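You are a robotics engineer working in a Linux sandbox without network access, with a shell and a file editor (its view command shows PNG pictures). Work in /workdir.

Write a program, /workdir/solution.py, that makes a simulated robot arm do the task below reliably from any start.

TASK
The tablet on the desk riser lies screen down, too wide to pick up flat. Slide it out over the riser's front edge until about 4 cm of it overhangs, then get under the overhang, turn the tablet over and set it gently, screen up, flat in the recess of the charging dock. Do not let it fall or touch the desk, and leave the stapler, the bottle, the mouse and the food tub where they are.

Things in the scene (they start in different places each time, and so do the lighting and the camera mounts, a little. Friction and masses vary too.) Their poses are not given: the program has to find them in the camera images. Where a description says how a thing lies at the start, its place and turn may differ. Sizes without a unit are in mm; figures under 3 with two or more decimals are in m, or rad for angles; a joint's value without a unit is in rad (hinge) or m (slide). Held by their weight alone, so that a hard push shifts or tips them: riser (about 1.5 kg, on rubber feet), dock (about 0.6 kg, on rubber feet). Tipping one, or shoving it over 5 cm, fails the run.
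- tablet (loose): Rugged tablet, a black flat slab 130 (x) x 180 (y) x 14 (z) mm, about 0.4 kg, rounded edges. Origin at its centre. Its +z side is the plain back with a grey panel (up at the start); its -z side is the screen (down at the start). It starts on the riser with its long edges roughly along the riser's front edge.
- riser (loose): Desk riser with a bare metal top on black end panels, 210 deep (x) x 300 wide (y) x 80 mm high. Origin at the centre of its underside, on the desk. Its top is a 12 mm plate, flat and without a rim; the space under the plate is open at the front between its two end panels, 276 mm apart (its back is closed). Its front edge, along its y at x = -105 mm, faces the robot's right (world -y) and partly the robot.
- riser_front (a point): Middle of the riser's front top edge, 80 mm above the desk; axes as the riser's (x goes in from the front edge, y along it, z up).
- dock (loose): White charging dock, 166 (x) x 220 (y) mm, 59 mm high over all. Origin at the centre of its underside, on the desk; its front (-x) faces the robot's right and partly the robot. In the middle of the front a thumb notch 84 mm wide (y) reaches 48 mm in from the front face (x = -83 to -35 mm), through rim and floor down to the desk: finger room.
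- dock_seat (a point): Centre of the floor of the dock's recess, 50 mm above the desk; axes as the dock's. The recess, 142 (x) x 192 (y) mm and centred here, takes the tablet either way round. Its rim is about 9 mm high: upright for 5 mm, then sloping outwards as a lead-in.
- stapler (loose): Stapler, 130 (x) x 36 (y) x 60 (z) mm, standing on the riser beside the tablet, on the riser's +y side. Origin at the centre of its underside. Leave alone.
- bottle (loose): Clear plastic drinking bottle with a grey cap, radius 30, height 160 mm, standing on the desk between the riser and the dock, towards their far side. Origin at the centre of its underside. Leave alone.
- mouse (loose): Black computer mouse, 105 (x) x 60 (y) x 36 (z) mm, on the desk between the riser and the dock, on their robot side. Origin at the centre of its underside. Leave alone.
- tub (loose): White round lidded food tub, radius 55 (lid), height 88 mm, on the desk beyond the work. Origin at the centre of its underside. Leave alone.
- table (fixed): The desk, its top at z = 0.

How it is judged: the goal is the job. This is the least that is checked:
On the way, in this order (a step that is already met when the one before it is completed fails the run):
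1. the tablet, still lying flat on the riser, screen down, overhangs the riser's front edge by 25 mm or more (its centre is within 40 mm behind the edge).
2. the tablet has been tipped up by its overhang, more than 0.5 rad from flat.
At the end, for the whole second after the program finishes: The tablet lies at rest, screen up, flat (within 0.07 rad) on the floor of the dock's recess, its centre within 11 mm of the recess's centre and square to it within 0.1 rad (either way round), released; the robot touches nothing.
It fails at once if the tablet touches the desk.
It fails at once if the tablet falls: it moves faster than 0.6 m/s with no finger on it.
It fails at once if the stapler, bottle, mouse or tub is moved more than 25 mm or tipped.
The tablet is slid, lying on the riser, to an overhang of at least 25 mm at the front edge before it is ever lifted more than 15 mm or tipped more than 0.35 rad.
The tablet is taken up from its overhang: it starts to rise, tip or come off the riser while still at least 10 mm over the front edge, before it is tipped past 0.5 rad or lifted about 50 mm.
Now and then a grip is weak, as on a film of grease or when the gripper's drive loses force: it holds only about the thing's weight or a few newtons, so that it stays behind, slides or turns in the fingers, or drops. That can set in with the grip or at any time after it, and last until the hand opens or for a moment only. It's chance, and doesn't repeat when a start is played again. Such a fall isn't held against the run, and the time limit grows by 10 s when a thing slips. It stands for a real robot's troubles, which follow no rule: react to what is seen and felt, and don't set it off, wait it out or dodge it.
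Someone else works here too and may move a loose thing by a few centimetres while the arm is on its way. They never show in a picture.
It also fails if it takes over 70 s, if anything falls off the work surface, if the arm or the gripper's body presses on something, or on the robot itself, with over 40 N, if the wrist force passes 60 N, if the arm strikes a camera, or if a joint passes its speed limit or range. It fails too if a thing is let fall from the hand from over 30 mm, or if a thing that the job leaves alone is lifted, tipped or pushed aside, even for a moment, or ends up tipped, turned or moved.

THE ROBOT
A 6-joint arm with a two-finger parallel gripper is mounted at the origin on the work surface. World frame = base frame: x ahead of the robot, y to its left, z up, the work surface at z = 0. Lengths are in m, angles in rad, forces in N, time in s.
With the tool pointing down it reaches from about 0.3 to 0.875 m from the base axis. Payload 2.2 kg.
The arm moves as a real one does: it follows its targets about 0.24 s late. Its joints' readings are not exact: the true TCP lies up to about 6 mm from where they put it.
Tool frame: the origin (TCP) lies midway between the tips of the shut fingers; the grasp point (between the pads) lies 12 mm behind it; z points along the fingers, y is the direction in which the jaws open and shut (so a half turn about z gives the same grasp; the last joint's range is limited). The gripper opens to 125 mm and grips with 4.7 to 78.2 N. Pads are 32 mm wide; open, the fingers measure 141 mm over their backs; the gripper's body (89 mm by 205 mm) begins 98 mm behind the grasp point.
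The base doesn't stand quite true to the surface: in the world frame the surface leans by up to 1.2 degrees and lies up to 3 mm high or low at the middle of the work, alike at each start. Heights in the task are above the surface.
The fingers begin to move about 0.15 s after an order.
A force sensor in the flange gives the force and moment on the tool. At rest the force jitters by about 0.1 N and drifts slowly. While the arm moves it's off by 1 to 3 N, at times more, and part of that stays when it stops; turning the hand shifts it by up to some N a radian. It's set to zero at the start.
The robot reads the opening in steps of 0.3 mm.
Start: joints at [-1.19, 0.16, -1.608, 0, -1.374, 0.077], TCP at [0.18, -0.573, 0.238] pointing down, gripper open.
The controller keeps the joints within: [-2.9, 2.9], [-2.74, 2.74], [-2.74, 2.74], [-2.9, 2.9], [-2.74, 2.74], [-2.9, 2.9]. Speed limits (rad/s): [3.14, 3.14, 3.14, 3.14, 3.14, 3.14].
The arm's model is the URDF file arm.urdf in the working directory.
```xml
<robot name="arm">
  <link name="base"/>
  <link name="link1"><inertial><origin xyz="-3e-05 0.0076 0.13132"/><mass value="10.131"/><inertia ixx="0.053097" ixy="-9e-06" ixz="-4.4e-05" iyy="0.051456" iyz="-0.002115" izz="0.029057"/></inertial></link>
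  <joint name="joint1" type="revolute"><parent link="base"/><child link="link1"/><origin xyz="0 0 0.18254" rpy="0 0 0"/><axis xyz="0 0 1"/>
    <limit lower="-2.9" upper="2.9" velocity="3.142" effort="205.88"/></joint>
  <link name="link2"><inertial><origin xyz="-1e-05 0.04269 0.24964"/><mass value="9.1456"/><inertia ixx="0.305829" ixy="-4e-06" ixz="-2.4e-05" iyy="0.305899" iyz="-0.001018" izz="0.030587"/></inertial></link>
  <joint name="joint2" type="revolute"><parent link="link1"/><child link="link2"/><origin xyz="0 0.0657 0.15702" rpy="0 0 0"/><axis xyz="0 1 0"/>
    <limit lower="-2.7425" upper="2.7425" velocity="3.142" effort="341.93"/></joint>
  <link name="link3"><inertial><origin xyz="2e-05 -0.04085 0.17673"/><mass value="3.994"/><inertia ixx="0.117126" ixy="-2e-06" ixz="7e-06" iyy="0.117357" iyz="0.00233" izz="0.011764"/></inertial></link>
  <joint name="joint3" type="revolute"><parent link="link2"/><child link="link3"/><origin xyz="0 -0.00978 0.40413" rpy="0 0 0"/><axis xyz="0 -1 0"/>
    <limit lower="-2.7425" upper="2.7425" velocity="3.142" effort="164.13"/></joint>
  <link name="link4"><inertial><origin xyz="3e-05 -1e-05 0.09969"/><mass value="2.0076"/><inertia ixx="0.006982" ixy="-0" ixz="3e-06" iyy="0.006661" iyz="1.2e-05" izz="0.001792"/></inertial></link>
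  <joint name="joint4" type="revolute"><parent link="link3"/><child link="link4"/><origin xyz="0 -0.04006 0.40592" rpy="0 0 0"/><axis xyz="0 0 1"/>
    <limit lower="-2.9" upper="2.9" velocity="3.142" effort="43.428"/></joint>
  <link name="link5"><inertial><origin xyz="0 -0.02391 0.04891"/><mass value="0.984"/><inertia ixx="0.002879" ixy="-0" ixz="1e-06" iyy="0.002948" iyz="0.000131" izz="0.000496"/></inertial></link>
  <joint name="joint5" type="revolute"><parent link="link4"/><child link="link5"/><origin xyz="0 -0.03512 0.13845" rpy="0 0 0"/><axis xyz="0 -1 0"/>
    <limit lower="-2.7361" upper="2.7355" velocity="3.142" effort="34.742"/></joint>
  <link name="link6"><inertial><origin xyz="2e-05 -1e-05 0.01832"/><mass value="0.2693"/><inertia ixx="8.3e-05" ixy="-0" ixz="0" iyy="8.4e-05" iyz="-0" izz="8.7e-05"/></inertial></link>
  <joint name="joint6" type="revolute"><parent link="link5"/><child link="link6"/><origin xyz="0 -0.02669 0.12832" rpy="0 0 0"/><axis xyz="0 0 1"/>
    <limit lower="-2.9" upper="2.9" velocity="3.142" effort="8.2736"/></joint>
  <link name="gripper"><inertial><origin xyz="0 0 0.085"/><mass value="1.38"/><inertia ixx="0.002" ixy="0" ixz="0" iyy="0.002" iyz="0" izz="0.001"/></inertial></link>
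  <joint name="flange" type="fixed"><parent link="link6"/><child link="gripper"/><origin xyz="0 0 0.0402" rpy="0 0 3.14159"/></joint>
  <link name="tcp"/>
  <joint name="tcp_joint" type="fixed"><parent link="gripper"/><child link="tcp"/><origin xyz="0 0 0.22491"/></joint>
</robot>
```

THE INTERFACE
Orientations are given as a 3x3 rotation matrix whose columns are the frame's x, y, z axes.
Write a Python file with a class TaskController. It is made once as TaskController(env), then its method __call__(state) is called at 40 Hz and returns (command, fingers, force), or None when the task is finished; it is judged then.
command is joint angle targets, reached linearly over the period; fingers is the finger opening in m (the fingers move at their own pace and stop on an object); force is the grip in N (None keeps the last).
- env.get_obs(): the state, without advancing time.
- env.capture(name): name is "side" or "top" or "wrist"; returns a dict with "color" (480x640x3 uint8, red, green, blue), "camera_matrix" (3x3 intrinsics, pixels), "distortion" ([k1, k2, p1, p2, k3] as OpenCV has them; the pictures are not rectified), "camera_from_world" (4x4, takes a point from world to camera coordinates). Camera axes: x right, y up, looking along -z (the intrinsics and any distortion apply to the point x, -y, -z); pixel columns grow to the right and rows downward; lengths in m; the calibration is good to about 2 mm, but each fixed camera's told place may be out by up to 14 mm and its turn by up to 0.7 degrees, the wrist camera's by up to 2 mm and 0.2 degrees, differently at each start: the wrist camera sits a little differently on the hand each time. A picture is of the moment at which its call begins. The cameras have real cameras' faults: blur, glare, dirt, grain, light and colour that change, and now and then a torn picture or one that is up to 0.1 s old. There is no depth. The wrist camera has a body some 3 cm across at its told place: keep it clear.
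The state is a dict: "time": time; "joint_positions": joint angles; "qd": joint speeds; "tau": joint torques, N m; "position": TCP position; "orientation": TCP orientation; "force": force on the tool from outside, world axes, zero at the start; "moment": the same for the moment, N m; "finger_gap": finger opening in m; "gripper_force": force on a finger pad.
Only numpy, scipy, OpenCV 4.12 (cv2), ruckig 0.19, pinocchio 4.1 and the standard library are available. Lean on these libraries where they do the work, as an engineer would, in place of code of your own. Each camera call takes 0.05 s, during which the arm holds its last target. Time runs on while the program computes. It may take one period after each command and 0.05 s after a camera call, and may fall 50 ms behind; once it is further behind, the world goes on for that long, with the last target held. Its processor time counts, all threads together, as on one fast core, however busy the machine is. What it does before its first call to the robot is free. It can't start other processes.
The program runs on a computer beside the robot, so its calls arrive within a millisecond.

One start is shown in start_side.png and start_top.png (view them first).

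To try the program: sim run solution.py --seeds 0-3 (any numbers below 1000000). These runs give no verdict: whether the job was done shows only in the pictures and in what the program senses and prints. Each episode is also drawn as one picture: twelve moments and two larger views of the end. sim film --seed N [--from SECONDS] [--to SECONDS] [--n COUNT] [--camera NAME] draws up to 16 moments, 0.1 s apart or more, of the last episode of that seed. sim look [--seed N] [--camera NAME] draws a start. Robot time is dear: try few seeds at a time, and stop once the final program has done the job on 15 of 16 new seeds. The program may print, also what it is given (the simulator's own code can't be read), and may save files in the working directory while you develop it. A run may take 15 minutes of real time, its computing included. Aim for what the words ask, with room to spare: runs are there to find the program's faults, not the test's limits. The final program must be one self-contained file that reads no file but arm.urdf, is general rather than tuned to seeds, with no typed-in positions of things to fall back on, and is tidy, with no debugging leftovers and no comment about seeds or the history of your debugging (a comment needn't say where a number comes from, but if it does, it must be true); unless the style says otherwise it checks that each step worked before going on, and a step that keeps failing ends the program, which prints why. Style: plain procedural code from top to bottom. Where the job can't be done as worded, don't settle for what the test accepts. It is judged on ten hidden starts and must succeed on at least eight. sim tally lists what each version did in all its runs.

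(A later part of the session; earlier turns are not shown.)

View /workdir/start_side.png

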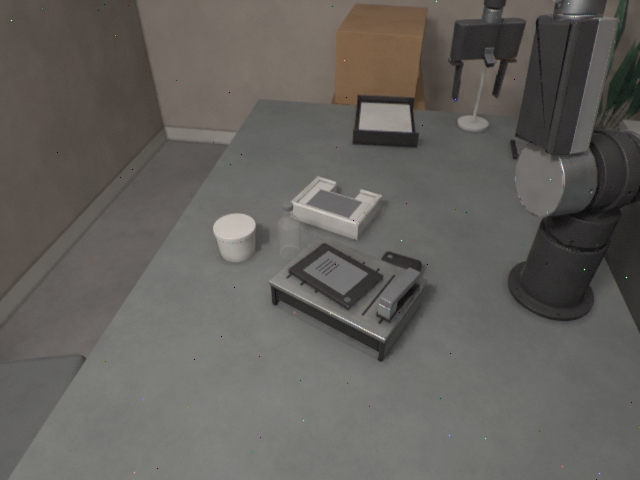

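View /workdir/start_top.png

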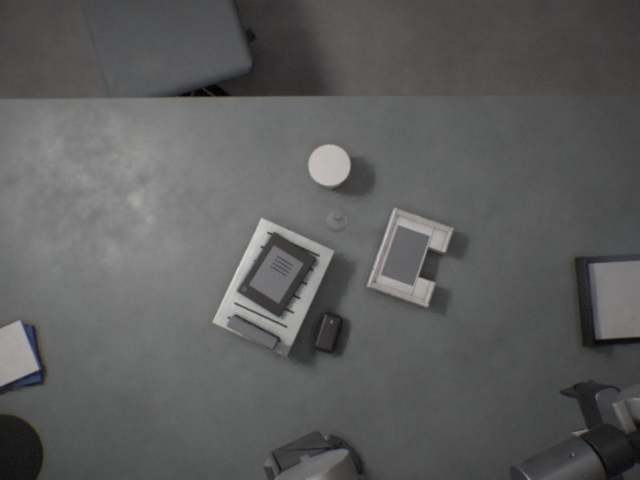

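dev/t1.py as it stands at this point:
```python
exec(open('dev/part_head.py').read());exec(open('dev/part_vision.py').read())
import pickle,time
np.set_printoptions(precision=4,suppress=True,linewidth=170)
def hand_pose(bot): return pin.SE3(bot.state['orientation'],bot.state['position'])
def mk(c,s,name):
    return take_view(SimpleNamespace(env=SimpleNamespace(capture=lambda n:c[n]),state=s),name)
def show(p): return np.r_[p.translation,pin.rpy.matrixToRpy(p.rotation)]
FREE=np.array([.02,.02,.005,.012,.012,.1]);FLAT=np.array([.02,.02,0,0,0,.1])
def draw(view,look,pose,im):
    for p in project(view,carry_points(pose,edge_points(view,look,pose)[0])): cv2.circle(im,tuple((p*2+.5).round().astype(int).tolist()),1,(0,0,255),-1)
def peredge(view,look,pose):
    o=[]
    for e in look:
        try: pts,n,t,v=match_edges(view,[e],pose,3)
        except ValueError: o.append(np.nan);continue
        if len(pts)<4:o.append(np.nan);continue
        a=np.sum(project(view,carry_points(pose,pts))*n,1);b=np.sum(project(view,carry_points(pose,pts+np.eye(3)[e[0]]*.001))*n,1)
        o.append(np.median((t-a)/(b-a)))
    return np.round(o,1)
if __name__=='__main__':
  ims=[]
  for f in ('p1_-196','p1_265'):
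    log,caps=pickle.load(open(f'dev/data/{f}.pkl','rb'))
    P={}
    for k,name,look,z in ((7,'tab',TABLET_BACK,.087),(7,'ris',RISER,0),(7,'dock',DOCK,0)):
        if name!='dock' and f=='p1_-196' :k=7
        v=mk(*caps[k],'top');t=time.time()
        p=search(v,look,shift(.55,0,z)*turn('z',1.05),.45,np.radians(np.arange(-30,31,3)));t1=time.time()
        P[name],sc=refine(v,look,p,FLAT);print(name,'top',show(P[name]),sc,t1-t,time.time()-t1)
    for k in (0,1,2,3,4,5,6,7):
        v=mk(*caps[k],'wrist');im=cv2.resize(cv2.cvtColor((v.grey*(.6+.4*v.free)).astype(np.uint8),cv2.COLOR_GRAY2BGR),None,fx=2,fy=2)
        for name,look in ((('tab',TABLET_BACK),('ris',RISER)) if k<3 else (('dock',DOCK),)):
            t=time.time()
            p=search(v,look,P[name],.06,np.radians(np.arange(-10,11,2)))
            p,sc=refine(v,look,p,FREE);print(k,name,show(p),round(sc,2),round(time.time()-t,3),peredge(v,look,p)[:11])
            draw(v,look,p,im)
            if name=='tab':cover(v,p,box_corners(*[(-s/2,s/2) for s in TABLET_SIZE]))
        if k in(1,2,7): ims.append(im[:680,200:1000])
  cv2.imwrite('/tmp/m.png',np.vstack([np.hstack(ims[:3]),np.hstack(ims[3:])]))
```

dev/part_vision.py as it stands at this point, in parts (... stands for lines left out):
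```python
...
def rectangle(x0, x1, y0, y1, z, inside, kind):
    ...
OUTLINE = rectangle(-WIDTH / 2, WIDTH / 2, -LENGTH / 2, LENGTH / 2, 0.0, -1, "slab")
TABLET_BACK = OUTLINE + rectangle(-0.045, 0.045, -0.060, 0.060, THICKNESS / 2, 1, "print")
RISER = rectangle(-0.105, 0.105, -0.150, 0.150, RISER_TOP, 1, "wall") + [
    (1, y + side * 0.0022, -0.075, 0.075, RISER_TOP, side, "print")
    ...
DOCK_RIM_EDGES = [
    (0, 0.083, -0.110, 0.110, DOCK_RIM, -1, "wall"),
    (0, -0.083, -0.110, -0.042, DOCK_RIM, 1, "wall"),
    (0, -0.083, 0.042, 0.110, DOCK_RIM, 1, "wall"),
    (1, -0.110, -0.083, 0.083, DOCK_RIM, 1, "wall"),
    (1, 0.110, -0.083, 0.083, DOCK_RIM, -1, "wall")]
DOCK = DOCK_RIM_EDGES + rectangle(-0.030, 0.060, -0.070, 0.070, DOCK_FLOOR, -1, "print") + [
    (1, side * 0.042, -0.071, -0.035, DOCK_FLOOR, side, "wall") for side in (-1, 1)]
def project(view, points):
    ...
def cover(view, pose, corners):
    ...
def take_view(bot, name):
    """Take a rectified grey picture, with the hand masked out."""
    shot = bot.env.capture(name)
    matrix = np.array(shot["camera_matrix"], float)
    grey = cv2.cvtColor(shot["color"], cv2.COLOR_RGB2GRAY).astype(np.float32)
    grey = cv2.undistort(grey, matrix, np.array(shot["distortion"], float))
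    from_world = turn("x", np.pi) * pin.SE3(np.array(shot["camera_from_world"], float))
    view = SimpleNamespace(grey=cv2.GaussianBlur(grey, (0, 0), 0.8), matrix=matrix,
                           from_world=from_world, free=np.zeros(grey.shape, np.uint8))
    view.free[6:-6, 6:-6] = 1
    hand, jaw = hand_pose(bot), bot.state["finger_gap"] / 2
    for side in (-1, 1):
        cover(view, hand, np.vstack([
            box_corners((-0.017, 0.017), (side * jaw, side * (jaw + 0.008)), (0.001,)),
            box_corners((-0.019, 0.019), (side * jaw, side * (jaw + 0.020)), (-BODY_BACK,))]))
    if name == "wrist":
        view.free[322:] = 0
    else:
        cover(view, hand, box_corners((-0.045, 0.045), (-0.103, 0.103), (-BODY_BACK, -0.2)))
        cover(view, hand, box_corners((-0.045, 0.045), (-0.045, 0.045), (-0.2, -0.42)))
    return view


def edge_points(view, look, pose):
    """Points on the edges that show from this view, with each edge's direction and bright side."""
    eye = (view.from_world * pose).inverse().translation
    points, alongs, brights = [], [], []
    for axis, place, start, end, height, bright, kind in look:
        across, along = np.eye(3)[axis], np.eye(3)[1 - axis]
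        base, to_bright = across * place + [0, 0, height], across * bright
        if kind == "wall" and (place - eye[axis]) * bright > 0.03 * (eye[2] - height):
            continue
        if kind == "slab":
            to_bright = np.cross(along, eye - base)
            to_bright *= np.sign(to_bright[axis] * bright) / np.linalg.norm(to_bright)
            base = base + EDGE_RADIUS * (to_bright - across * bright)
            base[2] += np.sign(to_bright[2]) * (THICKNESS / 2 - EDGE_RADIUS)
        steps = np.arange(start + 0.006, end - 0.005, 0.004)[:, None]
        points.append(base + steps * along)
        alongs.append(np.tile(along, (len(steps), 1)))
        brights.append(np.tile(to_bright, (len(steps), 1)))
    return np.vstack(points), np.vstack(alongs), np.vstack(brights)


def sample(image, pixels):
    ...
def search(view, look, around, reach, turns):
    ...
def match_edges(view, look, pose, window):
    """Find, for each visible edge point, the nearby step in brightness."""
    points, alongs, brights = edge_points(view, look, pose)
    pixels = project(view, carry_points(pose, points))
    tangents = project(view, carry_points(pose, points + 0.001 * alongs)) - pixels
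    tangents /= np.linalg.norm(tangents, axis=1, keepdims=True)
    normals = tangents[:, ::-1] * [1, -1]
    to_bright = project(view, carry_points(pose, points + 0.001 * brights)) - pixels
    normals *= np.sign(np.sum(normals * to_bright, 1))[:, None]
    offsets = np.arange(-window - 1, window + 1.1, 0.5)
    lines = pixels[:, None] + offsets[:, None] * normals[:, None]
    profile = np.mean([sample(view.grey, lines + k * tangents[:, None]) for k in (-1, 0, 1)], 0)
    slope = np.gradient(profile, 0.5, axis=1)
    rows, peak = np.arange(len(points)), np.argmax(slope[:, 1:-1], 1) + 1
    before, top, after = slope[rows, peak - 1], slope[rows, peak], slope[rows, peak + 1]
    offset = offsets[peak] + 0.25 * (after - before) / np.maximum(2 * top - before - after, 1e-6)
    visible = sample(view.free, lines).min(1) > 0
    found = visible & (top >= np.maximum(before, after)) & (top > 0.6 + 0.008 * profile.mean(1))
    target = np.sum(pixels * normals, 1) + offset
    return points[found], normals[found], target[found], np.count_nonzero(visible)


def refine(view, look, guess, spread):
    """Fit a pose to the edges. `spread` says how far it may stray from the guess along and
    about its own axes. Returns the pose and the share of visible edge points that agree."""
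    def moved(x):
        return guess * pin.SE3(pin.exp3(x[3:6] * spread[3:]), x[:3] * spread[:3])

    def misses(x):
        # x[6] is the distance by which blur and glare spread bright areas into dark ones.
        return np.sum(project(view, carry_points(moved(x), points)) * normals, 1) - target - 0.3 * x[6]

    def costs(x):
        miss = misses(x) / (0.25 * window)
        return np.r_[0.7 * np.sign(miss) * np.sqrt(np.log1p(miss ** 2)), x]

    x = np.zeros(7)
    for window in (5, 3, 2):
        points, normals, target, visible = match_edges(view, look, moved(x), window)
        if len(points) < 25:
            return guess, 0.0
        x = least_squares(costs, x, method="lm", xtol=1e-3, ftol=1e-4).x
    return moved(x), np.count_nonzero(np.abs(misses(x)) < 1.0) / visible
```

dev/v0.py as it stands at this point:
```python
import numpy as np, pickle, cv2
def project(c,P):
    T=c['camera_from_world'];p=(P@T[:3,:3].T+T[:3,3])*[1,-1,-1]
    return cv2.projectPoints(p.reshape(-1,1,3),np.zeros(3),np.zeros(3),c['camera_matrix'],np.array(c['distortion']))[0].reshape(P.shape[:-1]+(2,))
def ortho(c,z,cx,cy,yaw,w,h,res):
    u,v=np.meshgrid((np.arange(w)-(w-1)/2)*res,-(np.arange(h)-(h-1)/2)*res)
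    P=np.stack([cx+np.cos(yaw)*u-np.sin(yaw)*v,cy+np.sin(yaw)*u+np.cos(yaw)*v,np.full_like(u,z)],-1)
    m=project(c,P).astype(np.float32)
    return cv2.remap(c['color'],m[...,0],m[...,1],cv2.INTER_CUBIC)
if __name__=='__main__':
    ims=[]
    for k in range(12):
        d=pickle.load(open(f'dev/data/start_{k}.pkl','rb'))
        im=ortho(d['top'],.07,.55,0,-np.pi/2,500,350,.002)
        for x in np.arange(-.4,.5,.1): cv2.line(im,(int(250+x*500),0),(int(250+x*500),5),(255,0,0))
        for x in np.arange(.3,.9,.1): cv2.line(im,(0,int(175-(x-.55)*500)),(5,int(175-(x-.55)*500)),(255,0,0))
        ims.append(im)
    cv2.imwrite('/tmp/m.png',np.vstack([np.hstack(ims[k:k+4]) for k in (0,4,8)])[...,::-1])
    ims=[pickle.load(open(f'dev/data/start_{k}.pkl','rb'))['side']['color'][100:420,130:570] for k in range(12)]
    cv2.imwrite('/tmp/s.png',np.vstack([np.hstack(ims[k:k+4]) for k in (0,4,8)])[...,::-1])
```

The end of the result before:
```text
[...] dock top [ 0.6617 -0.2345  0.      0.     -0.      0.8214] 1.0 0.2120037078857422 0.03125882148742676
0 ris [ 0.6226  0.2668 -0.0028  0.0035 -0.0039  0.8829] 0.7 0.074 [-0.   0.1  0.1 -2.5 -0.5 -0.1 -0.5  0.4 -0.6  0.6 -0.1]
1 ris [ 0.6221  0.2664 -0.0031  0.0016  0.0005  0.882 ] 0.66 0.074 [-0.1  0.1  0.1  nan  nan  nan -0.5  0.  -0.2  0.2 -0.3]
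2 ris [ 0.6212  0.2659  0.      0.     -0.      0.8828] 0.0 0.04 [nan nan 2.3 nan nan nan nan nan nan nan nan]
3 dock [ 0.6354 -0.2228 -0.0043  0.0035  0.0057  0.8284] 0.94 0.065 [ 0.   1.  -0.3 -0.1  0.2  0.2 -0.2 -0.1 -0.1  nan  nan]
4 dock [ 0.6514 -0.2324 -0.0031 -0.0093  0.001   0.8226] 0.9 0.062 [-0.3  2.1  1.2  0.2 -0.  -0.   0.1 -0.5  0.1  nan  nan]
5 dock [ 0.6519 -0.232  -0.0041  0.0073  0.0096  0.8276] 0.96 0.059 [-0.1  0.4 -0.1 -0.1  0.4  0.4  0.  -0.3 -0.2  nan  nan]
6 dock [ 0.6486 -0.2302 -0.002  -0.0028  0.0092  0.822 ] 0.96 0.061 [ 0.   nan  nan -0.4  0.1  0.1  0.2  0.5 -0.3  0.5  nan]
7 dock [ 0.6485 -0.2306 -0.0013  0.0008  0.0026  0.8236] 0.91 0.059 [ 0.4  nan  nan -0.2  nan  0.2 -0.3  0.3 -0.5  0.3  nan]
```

```bash
cd /workdir; python3 - <<'E'
s=open('dev/part_vision.py').read()
s=s.replace('''    from_world = turn("x", np.pi) * pin.SE3(np.array(shot["camera_from_world"], float))
''','''    from_world = turn("x", np.pi) * pin.SE3(np.array(shot["camera_from_world"], float))
    from_world = from_world * bot.camera_fix[name]
''')
s=s.replace("points, alongs, brights = [], [], []","points, alongs, brights, weights = [], [], [], []")
s=s.replace('''    return np.vstack(points), np.vstack(alongs), np.vstack(brights)''','''        weights.append(np.full(len(steps), 0.8 if kind == "print" else 0.4))
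    return np.vstack(points), np.vstack(alongs), np.vstack(brights), np.hstack(weights)''')
s=s.replace("points, alongs, brights = edge_points","points, alongs, brights, weights = edge_points")
s=s.replace("target[found], np.count","target[found], weights[found], np.count")
s=s.replace("points, normals, target, visible =","points, normals, target, weights, visible =")
s=s.replace("0.7 * np.sign(miss)","weights * np.sign(miss)")
open('dev/part_vision.py','w').write(s)
E
cat > dev/part_motion.py <<'E'
# ---------------------------------------------------------------- motion

def hand_pose(bot):
    return pin.SE3(np.array(bot.state["orientation"], float), np.array(bot.state["position"], float))


def forward(q):
    pin.framesForwardKinematics(ARM, ARM_DATA, q)
    return ARM_DATA.oMf[TCP].copy()


def solve(pose, q):
    """Joint angles for a pose, by damped Newton steps from `q`; NaN if there are none."""
    for _ in range(60):
        error = pin.log6(forward(q).actInv(pose)).vector
        if np.abs(error).max() < 1e-5:
            return q
        jacobian = pin.computeFrameJacobian(ARM, ARM_DATA, q, TCP)
        change = jacobian.T @ np.linalg.solve(jacobian @ jacobian.T + 1e-6 * np.eye(6), error)
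        q = q + change * min(1.0, 0.3 / np.abs(change).max())
    return q * np.nan


def posture(pose):
    """Joint angles for a pose with the elbow up and the wrist bent down."""
    x, y, _ = pose.act(np.array([0.0, 0.0, -0.39]))
    q = np.array([np.arctan2(y, x), 0.1, -1.9, 0.0, -1.1, 0.0])
    twist = forward(q).rotation.T @ pose.rotation
    q[5] = np.arctan2(twist[1, 0] - twist[0, 1], twist[0, 0] + twist[1, 1])
    q = solve(pose, q)
    q[5] = (q[5] + np.pi) % (2 * np.pi) - np.pi
    return q


def reachable(q, margin=0.02):
    return bool(np.all(np.abs(q) < JOINT_RANGE - margin))


def wait(seconds):
    for _ in range(round(seconds / PERIOD)):
        yield


def settle(bot):
    """Wait until the lagging arm has come to rest."""
    yield from wait(0.35)
    for _ in range(20):
        if np.abs(bot.state["qd"]).max() < 0.01:
            return
        yield


def play(bot, joints, gaps, rate, stop=None):
    """Run smoothly through evenly spaced joint angles and finger gaps, at up to `rate` paths a
    second. If `stop()` turns true, halt where the arm is and return False."""
    if not reachable(joints):
        raise Failed("a move would leave the arm's range")
    knots = np.linspace(0, 1, len(joints))
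    path = CubicSpline(knots, np.c_[joints, gaps])
    rate = min(rate, 2.5, 1 / np.max(np.abs(path(knots, 1)[:, :6]) / JOINT_SPEED + 1e-9))
    task, timing = ruckig.InputParameter(1), ruckig.Trajectory(1)
    task.target_position, task.max_velocity = [1.0], [rate]
    task.max_acceleration, task.max_jerk = [3 * rate], [20 * rate]
    ruckig.Ruckig(1).calculate(task, timing)
    for time in np.arange(PERIOD, timing.duration + PERIOD, PERIOD):
        point = path(timing.at_time(min(time, timing.duration))[0][0])
        bot.q, bot.gap = point[:6], point[6]
        yield
        if stop and stop():
            bot.q = np.array(bot.state["joint_positions"])
            return False
    return True


def swing(bot, pose, gap=None, stop=None):
    """Move in joint space; for long moves above everything on the desk."""
    gaps = [bot.gap, bot.gap if gap is None else gap]
    return (yield from play(bot, np.array([bot.q, posture(pose)]), gaps, np.inf, stop))


def trace(bot, poses, gaps, seconds, stop=None):
    joints = [bot.q]
    for pose in poses[1:]:
        joints.append(solve(pose, joints[-1]))
    return (yield from play(bot, np.array(joints), gaps, 1 / max(seconds, 1e-3), stop))


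def glide(bot, pose, speed, gap=None, stop=None):
    """Move the hand in a straight line."""
    start = forward(bot.q)
    poses = [pin.SE3.Interpolate(start, pose, share) for share in np.linspace(0, 1, 9)]
    gaps = np.linspace(bot.gap, bot.gap if gap is None else gap, 9)
    return (yield from trace(bot, poses, gaps, distance(start, pose) / speed, stop))


def bump(bot, limit):
    """A stop condition: the force on the hand has changed by more than `limit` from now."""
    before = bot.forces[-1]
    return lambda: np.linalg.norm(np.mean(bot.forces[-2:], 0) - before) > limit


E
cat > dev/part_job.py <<'E'
# ---------------------------------------------------------------- the job

OVERHANG = 0.040
DEPTH = 0.024
GRIP_FORCE = 60.0
PUSH_GAP = 0.080
FREE = np.array([0.02, 0.02, 0.005, 0.008, 0.008, 0.1])
IN_PLANE = np.array([0.02, 0.02, 0.0, 0.0, 0.0, 0.1])
TABLET_CORNERS = box_corners(*[(-side / 2, side / 2) for side in TABLET_SIZE])
DOWN = turn("x", np.pi)
LEVEL = pin.SE3(np.array([[0.0, 0, 1], [1, 0, 0], [0, 1, 0]]), np.zeros(3))


def find(view, look, around, reach, swivel, spread):
    turns = np.arange(-swivel, swivel + 0.01, 0.04)
    return refine(view, look, search(view, look, around, reach, turns), spread)


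def observe(bot, camera, look, around, spread, name, reach=0.06, swivel=0.2, hidden_by=None, need=0.45):
    for _ in range(3):
        view = take_view(bot, camera)
        if hidden_by is not None:
            cover(view, hidden_by, TABLET_CORNERS)
        pose, agreement = find(view, look, around, reach, swivel, spread)
        print(f"{bot.state['time']:.1f} {camera} {name} {np.round(pose.translation,4)} {np.round(pin.rpy.matrixToRpy(pose.rotation),3)} {agreement:.2f}")
        if agreement > need:
            return pose
    raise Failed(f"the {camera} camera cannot find the {name}")


def at_edge(hinge, tilt, pitch, gap, roll, hold=(DEPTH, 0.0, 0.0)):
    """Hand pose with the lower pad under the near edge of a tablet tilted about its far edge."""
    depth, aside, skew = hold
    return (hinge * turn("y", tilt) * shift(-WIDTH, aside) * turn("y", pitch - tilt) * turn("z", skew)
            * shift(depth, 0, gap / 2) * turn("x", roll) * LEVEL)


def held_tablet(hand, roll, hold):
    return hand * at_edge(shift(WIDTH / 2, 0, -THICKNESS / 2), 0, 0, THICKNESS, roll, hold).inverse()


def align_top(bot, look, pose, name, hidden_by=None):
    seen = observe(bot, "top", look, pose, IN_PLANE, name, 0.04, 0.04, hidden_by)
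    bot.camera_fix["top"] = bot.camera_fix["top"] * seen * pose.inverse()


def measure_hold(bot, look, roll, hold):
    hand = hand_pose(bot)
    tablet = observe(bot, "top", look, held_tablet(hand, roll, hold), IN_PLANE, "held tablet", 0.03, 0.2, need=0.2)
    fingers = tablet.actInv(hand * (turn("x", roll) * LEVEL).inverse())
    skew = heading(fingers)
    depth = (fingers.translation[0] + WIDTH / 2) / np.cos(skew)
    print("hold", depth, fingers.translation[1] - depth * np.sin(skew), skew)
    return depth, fingers.translation[1] - depth * np.sin(skew), skew


def overhang(riser, tablet):
    return RISER_FRONT - riser.actInv(tablet).translation[0] + WIDTH / 2


def job(bot):
    middle = shift(0.55) * turn("z", np.pi / 3)
    tablet = observe(bot, "top", TABLET_BACK, middle * shift(z=RISER_TOP + THICKNESS / 2), IN_PLANE, "tablet", 0.45, 0.56)
    riser = observe(bot, "top", RISER, tablet * shift(z=-RISER_TOP - THICKNESS / 2), IN_PLANE, "riser", 0.1, 0.28, tablet)
    dock = observe(bot, "top", DOCK, middle, IN_PLANE, "dock", 0.45, 0.56, tablet)

    lane = riser.actInv(tablet).translation[1]
    yield from swing(bot, riser * shift(-0.11, lane, 0.21) * DOWN, OPEN)
    yield from settle(bot)
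    tablet = observe(bot, "wrist", TABLET_BACK, tablet, FREE, "tablet")
    riser = observe(bot, "wrist", RISER, riser, FREE, "riser", hidden_by=tablet)
    align_top(bot, TABLET_BACK, tablet, "tablet")
    place = riser.actInv(tablet)
    lane, skew = place.translation[1], heading(place)
    behind = place.translation[0] + WIDTH / 2 / np.cos(skew) + 0.05 * abs(np.tan(skew)) + PAD_WIDTH / 2 + 0.008
    yield from glide(bot, riser * shift(behind, lane, RISER_TOP + 0.035) * DOWN, 0.25, PUSH_GAP)
    yield from settle(bot)
    print(refine(take_view(bot, "wrist"), TABLET_BACK, tablet, IN_PLANE)[1])
    take_view(bot, "top"); take_view(bot, "side")
    if not (yield from glide(bot, riser * shift(behind, lane, RISER_TOP + 0.005) * DOWN, 0.04, stop=bump(bot, 8))):
        raise Failed("bump down")
    yield from wait(0.2)
    end = RISER_FRONT - OVERHANG + WIDTH + PAD_WIDTH / 2
    if not (yield from glide(bot, riser * shift(end, lane, RISER_TOP + 0.005) * DOWN, 0.06, stop=bump(bot, 12))):
        raise Failed("bump push")
    yield from wait(0.25)
    yield from glide(bot, riser * shift(end + 0.008, lane, RISER_TOP + 0.008) * DOWN, 0.1)
    yield from glide(bot, riser * shift(end + 0.008, lane, 0.2) * DOWN, 0.25)
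    tablet = riser * shift(RISER_FRONT - OVERHANG + WIDTH / 2, lane, RISER_TOP + THICKNESS / 2)

    pitch = np.radians(45)
    hinge = tablet * shift(WIDTH / 2, 0, -THICKNESS / 2)
    seat = dock * shift(0.06, 0, DOCK_FLOOR)
    roll = min((0, np.pi), key=lambda r: max(abs(posture(at_edge(hinge, 0, pitch, OPEN, r))[5]), abs(posture(at_edge(seat, 0, pitch, OPEN, r + np.pi))[5])))
    yield from swing(bot, shift(z=0.04) * at_edge(hinge, -0.09, pitch, OPEN, roll) * shift(z=-0.05), OPEN)
    yield from glide(bot, at_edge(hinge, -0.09, pitch, OPEN, roll) * shift(z=-0.05), 0.15)
    yield from settle(bot)
    tablet = observe(bot, "wrist", TABLET_BACK, tablet, FREE, "tablet", 0.04)
    align_top(bot, TABLET_BACK, tablet, "tablet")
    riser = observe(bot, "top", RISER, riser, IN_PLANE, "riser", 0.04, 0.12, tablet)
    print("overhang", overhang(riser, tablet))
    hinge = tablet * shift(WIDTH / 2, 0, -THICKNESS / 2)
    yield from glide(bot, at_edge(hinge, -0.09, pitch, OPEN, roll) * shift(z=-0.04), 0.1)
    if not (yield from glide(bot, at_edge(hinge, -0.09, pitch, OPEN, roll), 0.08, stop=bump(bot, 8))):
        raise Failed("bump under")
    tilts, gaps = np.linspace(-0.09, pitch, 15), np.linspace(OPEN, 0.024, 15)
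    if not (yield from trace(bot, [at_edge(hinge, t, pitch, g, roll) for t, g in zip(tilts, gaps)], gaps, 2.2, bump(bot, 12))):
        raise Failed("bump tip")
    yield from glide(bot, at_edge(hinge, pitch + 0.01, pitch, THICKNESS, roll), 0.015, 0.012)
    yield from wait(0.2)
    bot.gap, bot.grip = 0.0, GRIP_FORCE
    yield from wait(0.5)
    hold = (DEPTH, 0.0, 0.0)
    yield from glide(bot, shift(z=0.02) * forward(bot.q), 0.05)
    yield from settle(bot)
    take_view(bot, "wrist"); take_view(bot, "side")
    hold = measure_hold(bot, TABLET_BACK, roll, hold)
    up = forward(bot.q)
    yield from glide(bot, shift(z=0.33 - up.translation[2]) * up, 0.2)
    roll += np.pi
    hold = (hold[0], -hold[1], -hold[2])
    over = at_edge(seat, pitch, pitch, THICKNESS, roll, hold)
    yield from swing(bot, shift(z=0.33 - over.translation[2]) * over)
    yield from glide(bot, shift(z=0.08) * over, 0.2)
    for rise in (0.03, 0.015):
        yield from settle(bot)
        inhand = held_tablet(hand_pose(bot), roll, hold)
        dock = observe(bot, "wrist", DOCK, dock, FREE, "dock", hidden_by=inhand)
        align_top(bot, DOCK, dock, "dock", inhand)
        take_view(bot, "side")
        hold = measure_hold(bot, OUTLINE, roll, hold)
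        seat = dock * shift(0.060, 0, DOCK_FLOOR)
        yield from glide(bot, shift(z=rise) * at_edge(seat, pitch, pitch, THICKNESS, roll, hold), 0.1)
    yield from settle(bot)
    inhand = held_tablet(hand_pose(bot), roll, hold)
    dock = observe(bot, "wrist", DOCK, dock, FREE, "dock", hidden_by=inhand)
    align_top(bot, DOCK, dock, "dock", inhand)
    take_view(bot, "side")
    measure_hold(bot, OUTLINE, roll, hold)
    ok = yield from glide(bot, shift(z=-0.006) * at_edge(seat, pitch, pitch, THICKNESS, roll, hold), 0.01, stop=bump(bot, 3))
    yield from settle(bot)
    drop = (hand_pose(bot).translation - at_edge(seat, pitch, pitch, THICKNESS, roll, hold).translation)[2]
    print("contact", not ok, drop)
    seat = shift(z=drop) * seat
    bot.gap, bot.grip = THICKNESS, 10.0
    yield from glide(bot, at_edge(seat, pitch, pitch, 0.022, roll, hold), 0.006, 0.022)
    take_view(bot, "top"); take_view(bot, "side")
    tilts, gaps = np.linspace(pitch, -0.07, 15), np.linspace(0.022, OPEN, 15)
    ahead = np.linspace(0, 0.006, 15)
    if not (yield from trace(bot, [at_edge(seat * shift(a), t, pitch, g, roll, hold) for t, g, a in zip(tilts, gaps, ahead)], gaps, 3.0, bump(bot, 12))):
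        raise Failed("bump lower")
    yield from glide(bot, forward(bot.q) * shift(z=-0.045), 0.08)
    yield from glide(bot, shift(z=0.1) * forward(bot.q), 0.2)
    yield from settle(bot)
    take_view(bot, "wrist"); take_view(bot, "side")
    tablet = observe(bot, "top", OUTLINE, dock * shift(z=DOCK_FLOOR + THICKNESS / 2), IN_PLANE, "tablet", 0.03)
    print("final", dock.actInv(tablet).translation, heading(dock.actInv(tablet)))


class TaskController:
    def __init__(self, env):
        self.bot = SimpleNamespace(env=env, state=None, q=None, gap=OPEN, grip=20.0, forces=[],
                                   camera_fix={name: shift() for name in ("top", "side", "wrist")})
        self.steps = job(self.bot)

    def __call__(self, state):
        bot = self.bot
        bot.state = state
        bot.forces.append(np.array(state["force"]))
        if bot.q is None:
            bot.q = np.array(state["joint_positions"])
        try:
            next(self.steps)
        except StopIteration:
            return None
        except Failed as reason:
            print(f"Stopped: {reason}.")
            return None
        return bot.q, float(np.clip(bot.gap, 0.0, OPEN)), bot.grip
E
cat > dev/part_rec.py <<'E'


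import pickle as _pickle
_Inner = TaskController
class _Env:
    def __init__(s, env, owner): s.env, s.owner = env, owner
    def get_obs(s): return s.env.get_obs()
    def capture(s, name):
        c = s.env.capture(name); s.owner.caps.append((name, c, s.owner.st)); return c
class TaskController:
    def __init__(s, env):
        s.caps, s.log = [], []; s.inner = _Inner(_Env(env, s))
    def __call__(s, st):
        s.st = st
        try:
            out = s.inner(st)
        except Exception:
            import traceback; traceback.print_exc(); print(traceback.format_exc()); out = None
        s.log.append((st, out))
        if out is None or (st['time'] > 68 and not hasattr(s, 'saved')):
            s.saved = 1
            key = int(abs(s.caps[0][1]['camera_from_world'][0, 3]) * 1e6)
            _pickle.dump((s.log, s.caps), open(f'/workdir/dev/data/r{key}.pkl', 'wb')); print('log', key)
        return out
E
cat > dev/build.sh <<'E'
cd /workdir; cat dev/part_head.py dev/part_vision.py dev/part_motion.py dev/part_job.py > solution.py; cat solution.py dev/part_rec.py > dev/rec.py
E
sh dev/build.sh; sim run dev/rec.py --seeds 1-2
```

```text
seed 1: ran (40.0 s, 0.12 s of it while the program computed)
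  peaks (forces smoothed over 0.04 s; joint_speed as a share of its limit): {'wrist_N': 6.33, 'joint_speed': 0.61}
  printed:
    0.0 top tablet [ 0.6148 -0.2023  0.087 ] [ 0.    -0.     1.176] 0.84
    0.0 top riser [ 0.5943 -0.1959  0.    ] [ 0.    -0.     1.229] 0.78
    0.0 top dock [0.5586 0.2297 0.    ] [ 0.    -0.     1.005] 0.75
    2.2 wrist tablet [ 0.6303 -0.2193  0.0873] [-4.000e-03  1.000e-03  1.176e+00] 0.72
    2.2 wrist riser [ 0.61   -0.2128 -0.0013] [-0.015  0.005  1.231] 0.73
    2.2 top tablet [ 0.6149 -0.2024  0.0872] [-4.000e-03  1.000e-03  1.177e+00] 0.67
    0.0
    13.7 wrist tablet [ 0.6092 -0.2972  0.086 ] [-0.016  0.005  1.226] 0.73
    13.7 top tablet [ 0.6071 -0.2958  0.0859] [-0.016  0.005  1.23 ] 0.89
    13.7 top riser [ 0.6129 -0.2155 -0.0012] [-0.015  0.005  1.226] 0.87
    overhang 0.038544513444002726
    21.3 top held tablet [ 0.6169 -0.274   0.1506] [-0.02   0.79   1.213] 0.89
    hold 0.024574105307647715 0.0003392835258686527 -0.0019185416328516996
    25.9 wrist dock [ 0.5698  0.2144 -0.0029] [-9.000e-03  1.000e-03  1.003e+00] 0.77
    25.9 top dock [ 0.5789  0.2136 -0.0028] [-0.009  0.001  0.995] 0.99
    25.9 top held tablet [0.5701 0.2435 0.1837] [0.    0.785 1.006] 1.00
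    hold 0.02672526337872597 0.0017678068401885726 0.00028353596187152965
    27.6 wrist dock [ 0.57    0.2145 -0.0034] [-0.006  0.004  1.001] 0.81
    27.6 top dock [ 0.5693  0.2135 -0.0034] [-0.006  0.004  1.007] 1.00
    27.6 top held tablet [0.5799 0.2327 0.1272] [-0.018  0.786  0.986] 0.95
    hold 0.024513116161979442 0.0008031116997096978 0.005502220727979624
    29.0 wrist dock [ 0.5708  0.2151 -0.0048] [-0.01   0.004  0.996] 0.82
    29.0 top dock [ 0.5705  0.2147 -0.0048] [-0.01   0.004  1.002] 1.00
    29.0 top held tablet [0.5801 0.2329 0.1109] [-0.015  0.789  0.986] 0.91
    hold 0.022210242882689964 -0.0003445072000855876 0.011761007093373022
    contact True 0.0016712670372495408
    38.5 top tablet [0.5682 0.2195 0.0521] [-0.01   0.004  0.99 ] 0.70
    final [0.00200732 0.00397612 0.057     ] -0.005425009260558202
    log 34456
seed 2: ran (4.23 s, 0.13 s of it while the program computed)
  peaks (forces smoothed over 0.04 s; joint_speed as a share of its limit): {'wrist_N': 2.84, 'joint_speed': 0.35}
  printed:
    0.0 top tablet [0.6687 0.2602 0.087 ] [ 0.    -0.     0.864] 0.71
    0.0 top riser [0.6381 0.2676 0.    ] [ 0.    -0.     0.885] 0.81
    0.0 top dock [ 0.6451 -0.2258  0.    ] [ 0.    -0.     0.822] 1.00
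    2.7 wrist tablet [0.6531 0.2596 0.0836] [-0.01   0.004  0.863] 0.67
    2.7 wrist riser [ 0.6224  0.2665 -0.0029] [0.    0.001 0.882] 0.68
    2.7 top tablet [0.6802 0.2649 0.0837] [-0.009  0.004  0.903] 0.00
    2.7 top tablet [0.6823 0.2661 0.0837] [-0.01   0.004  0.863] 0.00
    2.7 top tablet [0.6802 0.2649 0.0837] [-0.009  0.004  0.903] 0.00
    Stopped: the top camera cannot find the tablet.
    log 7830
seed 1 drawn, picture: /workdir/pics/film_16_1.png
seed 2 drawn, picture: /workdir/pics/film_16_2.png
2 run
```

View /workdir/pics/film_16_1.png

```bash
cd /workdir; cat > dev/show.py <<'E'
import pickle,sys,numpy as np,cv2
import matplotlib
E
python3 -c "import matplotlib" ; cat > dev/show.py <<'E'
import pickle,sys,numpy as np,cv2
log,caps=pickle.load(open(f'/workdir/dev/data/r{sys.argv[1]}.pkl','rb'))
t0=float(sys.argv[2]) if len(sys.argv)>2 else 0; t1=float(sys.argv[3]) if len(sys.argv)>3 else 99
ims=[]
for n,c,s in caps:
    if not t0<=s['time']<=t1: continue
    im=c['color'][...,::-1].copy()
    if n!='wrist':
        p=c['camera_from_world']@np.r_[s['position'][:2],.08,1];p=c['camera_matrix']@(p[:3]*[1,-1,-1]);p=p[:2]/p[2]
        im=cv2.resize(cv2.getRectSubPix(im,(200,150),tuple(p)),(480,360),interpolation=cv2.INTER_CUBIC)
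    else: im=im[:360,80:560].copy()
    cv2.putText(im,f"{n} {s['time']:.1f}",(4,16),0,.6,(0,255,255),1);ims.append(im)
while len(ims)%4: ims.append(ims[0]*0)
cv2.imwrite('/tmp/m.png',np.vstack([np.hstack(ims[k:k+4]) for k in range(0,len(ims),4)]))
# force plot
W=1900;im=np.full((700,W,3),255,np.uint8);T=np.array([s['time'] for s,_ in log]);m=(T>=t0)&(T<=t1);T=T[m]
X=((T-T[0])/(T[-1]-T[0])*(W-1))
for t in range(int(T[0])+1,int(T[-1])+1):
    x=int((t-T[0])/(T[-1]-T[0])*W);cv2.line(im,(x,0),(x,700),(225,)*3);cv2.putText(im,str(t),(x,695),0,.4,(0,0,0))
for v in range(-10,11,2): cv2.line(im,(0,220-v*18),(W,220-v*18),(225,)*3);cv2.putText(im,str(v),(0,220-v*18),0,.4,(0,0,0))
def pl(y,c): cv2.polylines(im,[np.c_[X,y[m]].astype(np.int32)],False,c)
F=np.array([s['force'] for s,_ in log])
for i,c in enumerate(((0,0,255),(0,160,0),(255,0,0))): pl(220-18*F[:,i],c)
pl(680-np.array([s['finger_gap'] for s,_ in log])*2000,(0,0,0));pl(680-np.array([s['gripper_force'] for s,_ in log])*3,(255,0,255));pl(680-np.array([s['position'][2] for s,_ in log])*700,(0,150,255))
cv2.imwrite('/tmp/f.png',im)
E
python3 dev/show.py 34456 3; python3 dev/show.py 34456 0; python3 dev/show.py 34456 3
```

View /tmp/m.png

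View /tmp/f.png

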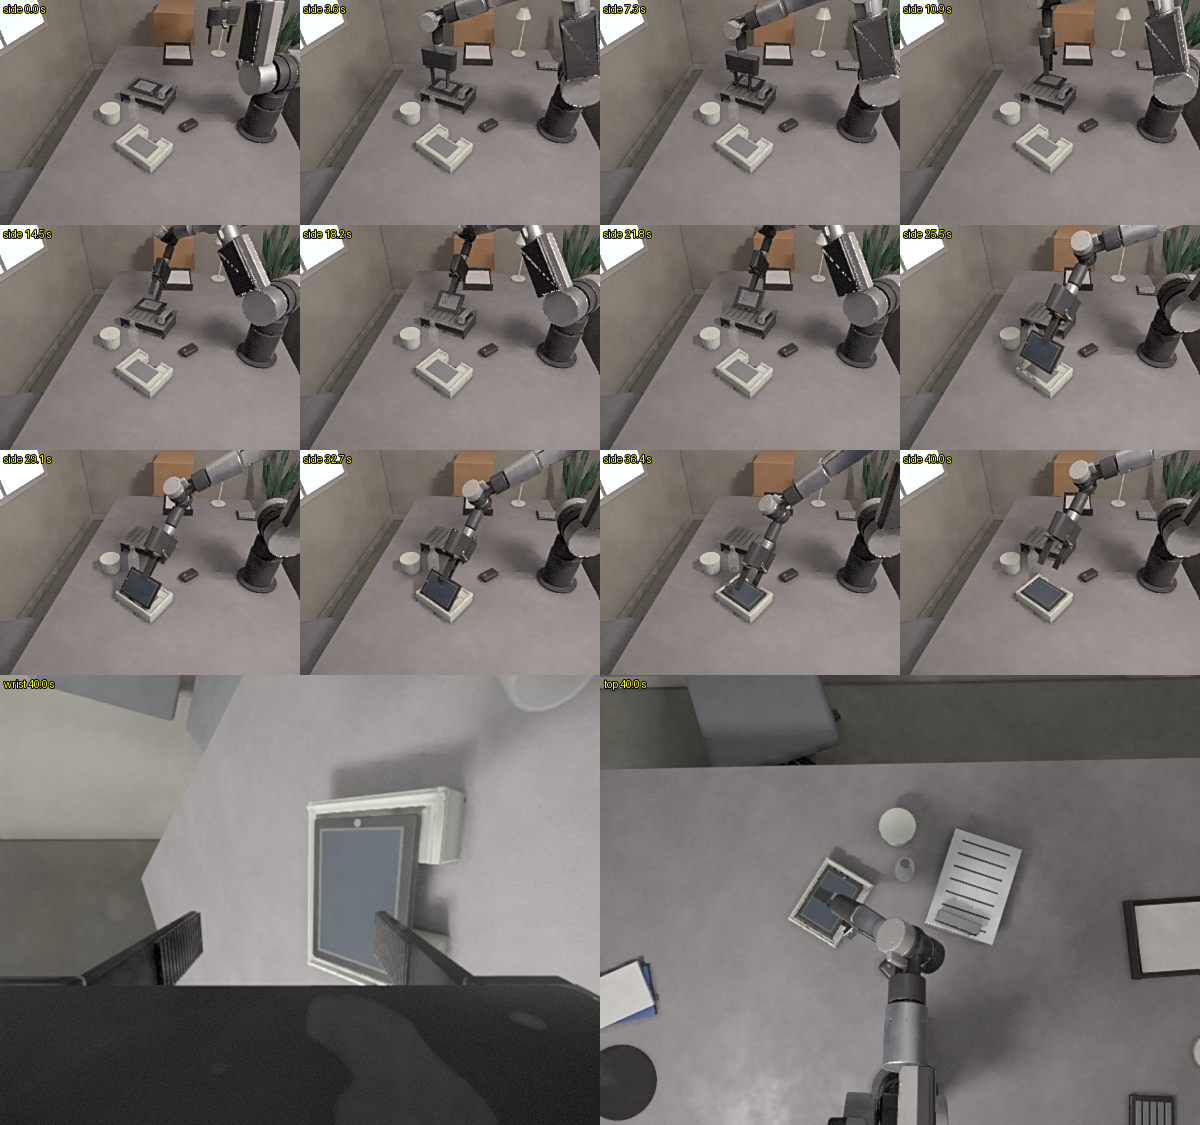

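```text
Traceback (most recent call last):
  File "<string>", line 1, in <module>
    import matplotlib
ModuleNotFoundError: No module named 'matplotlib'
```

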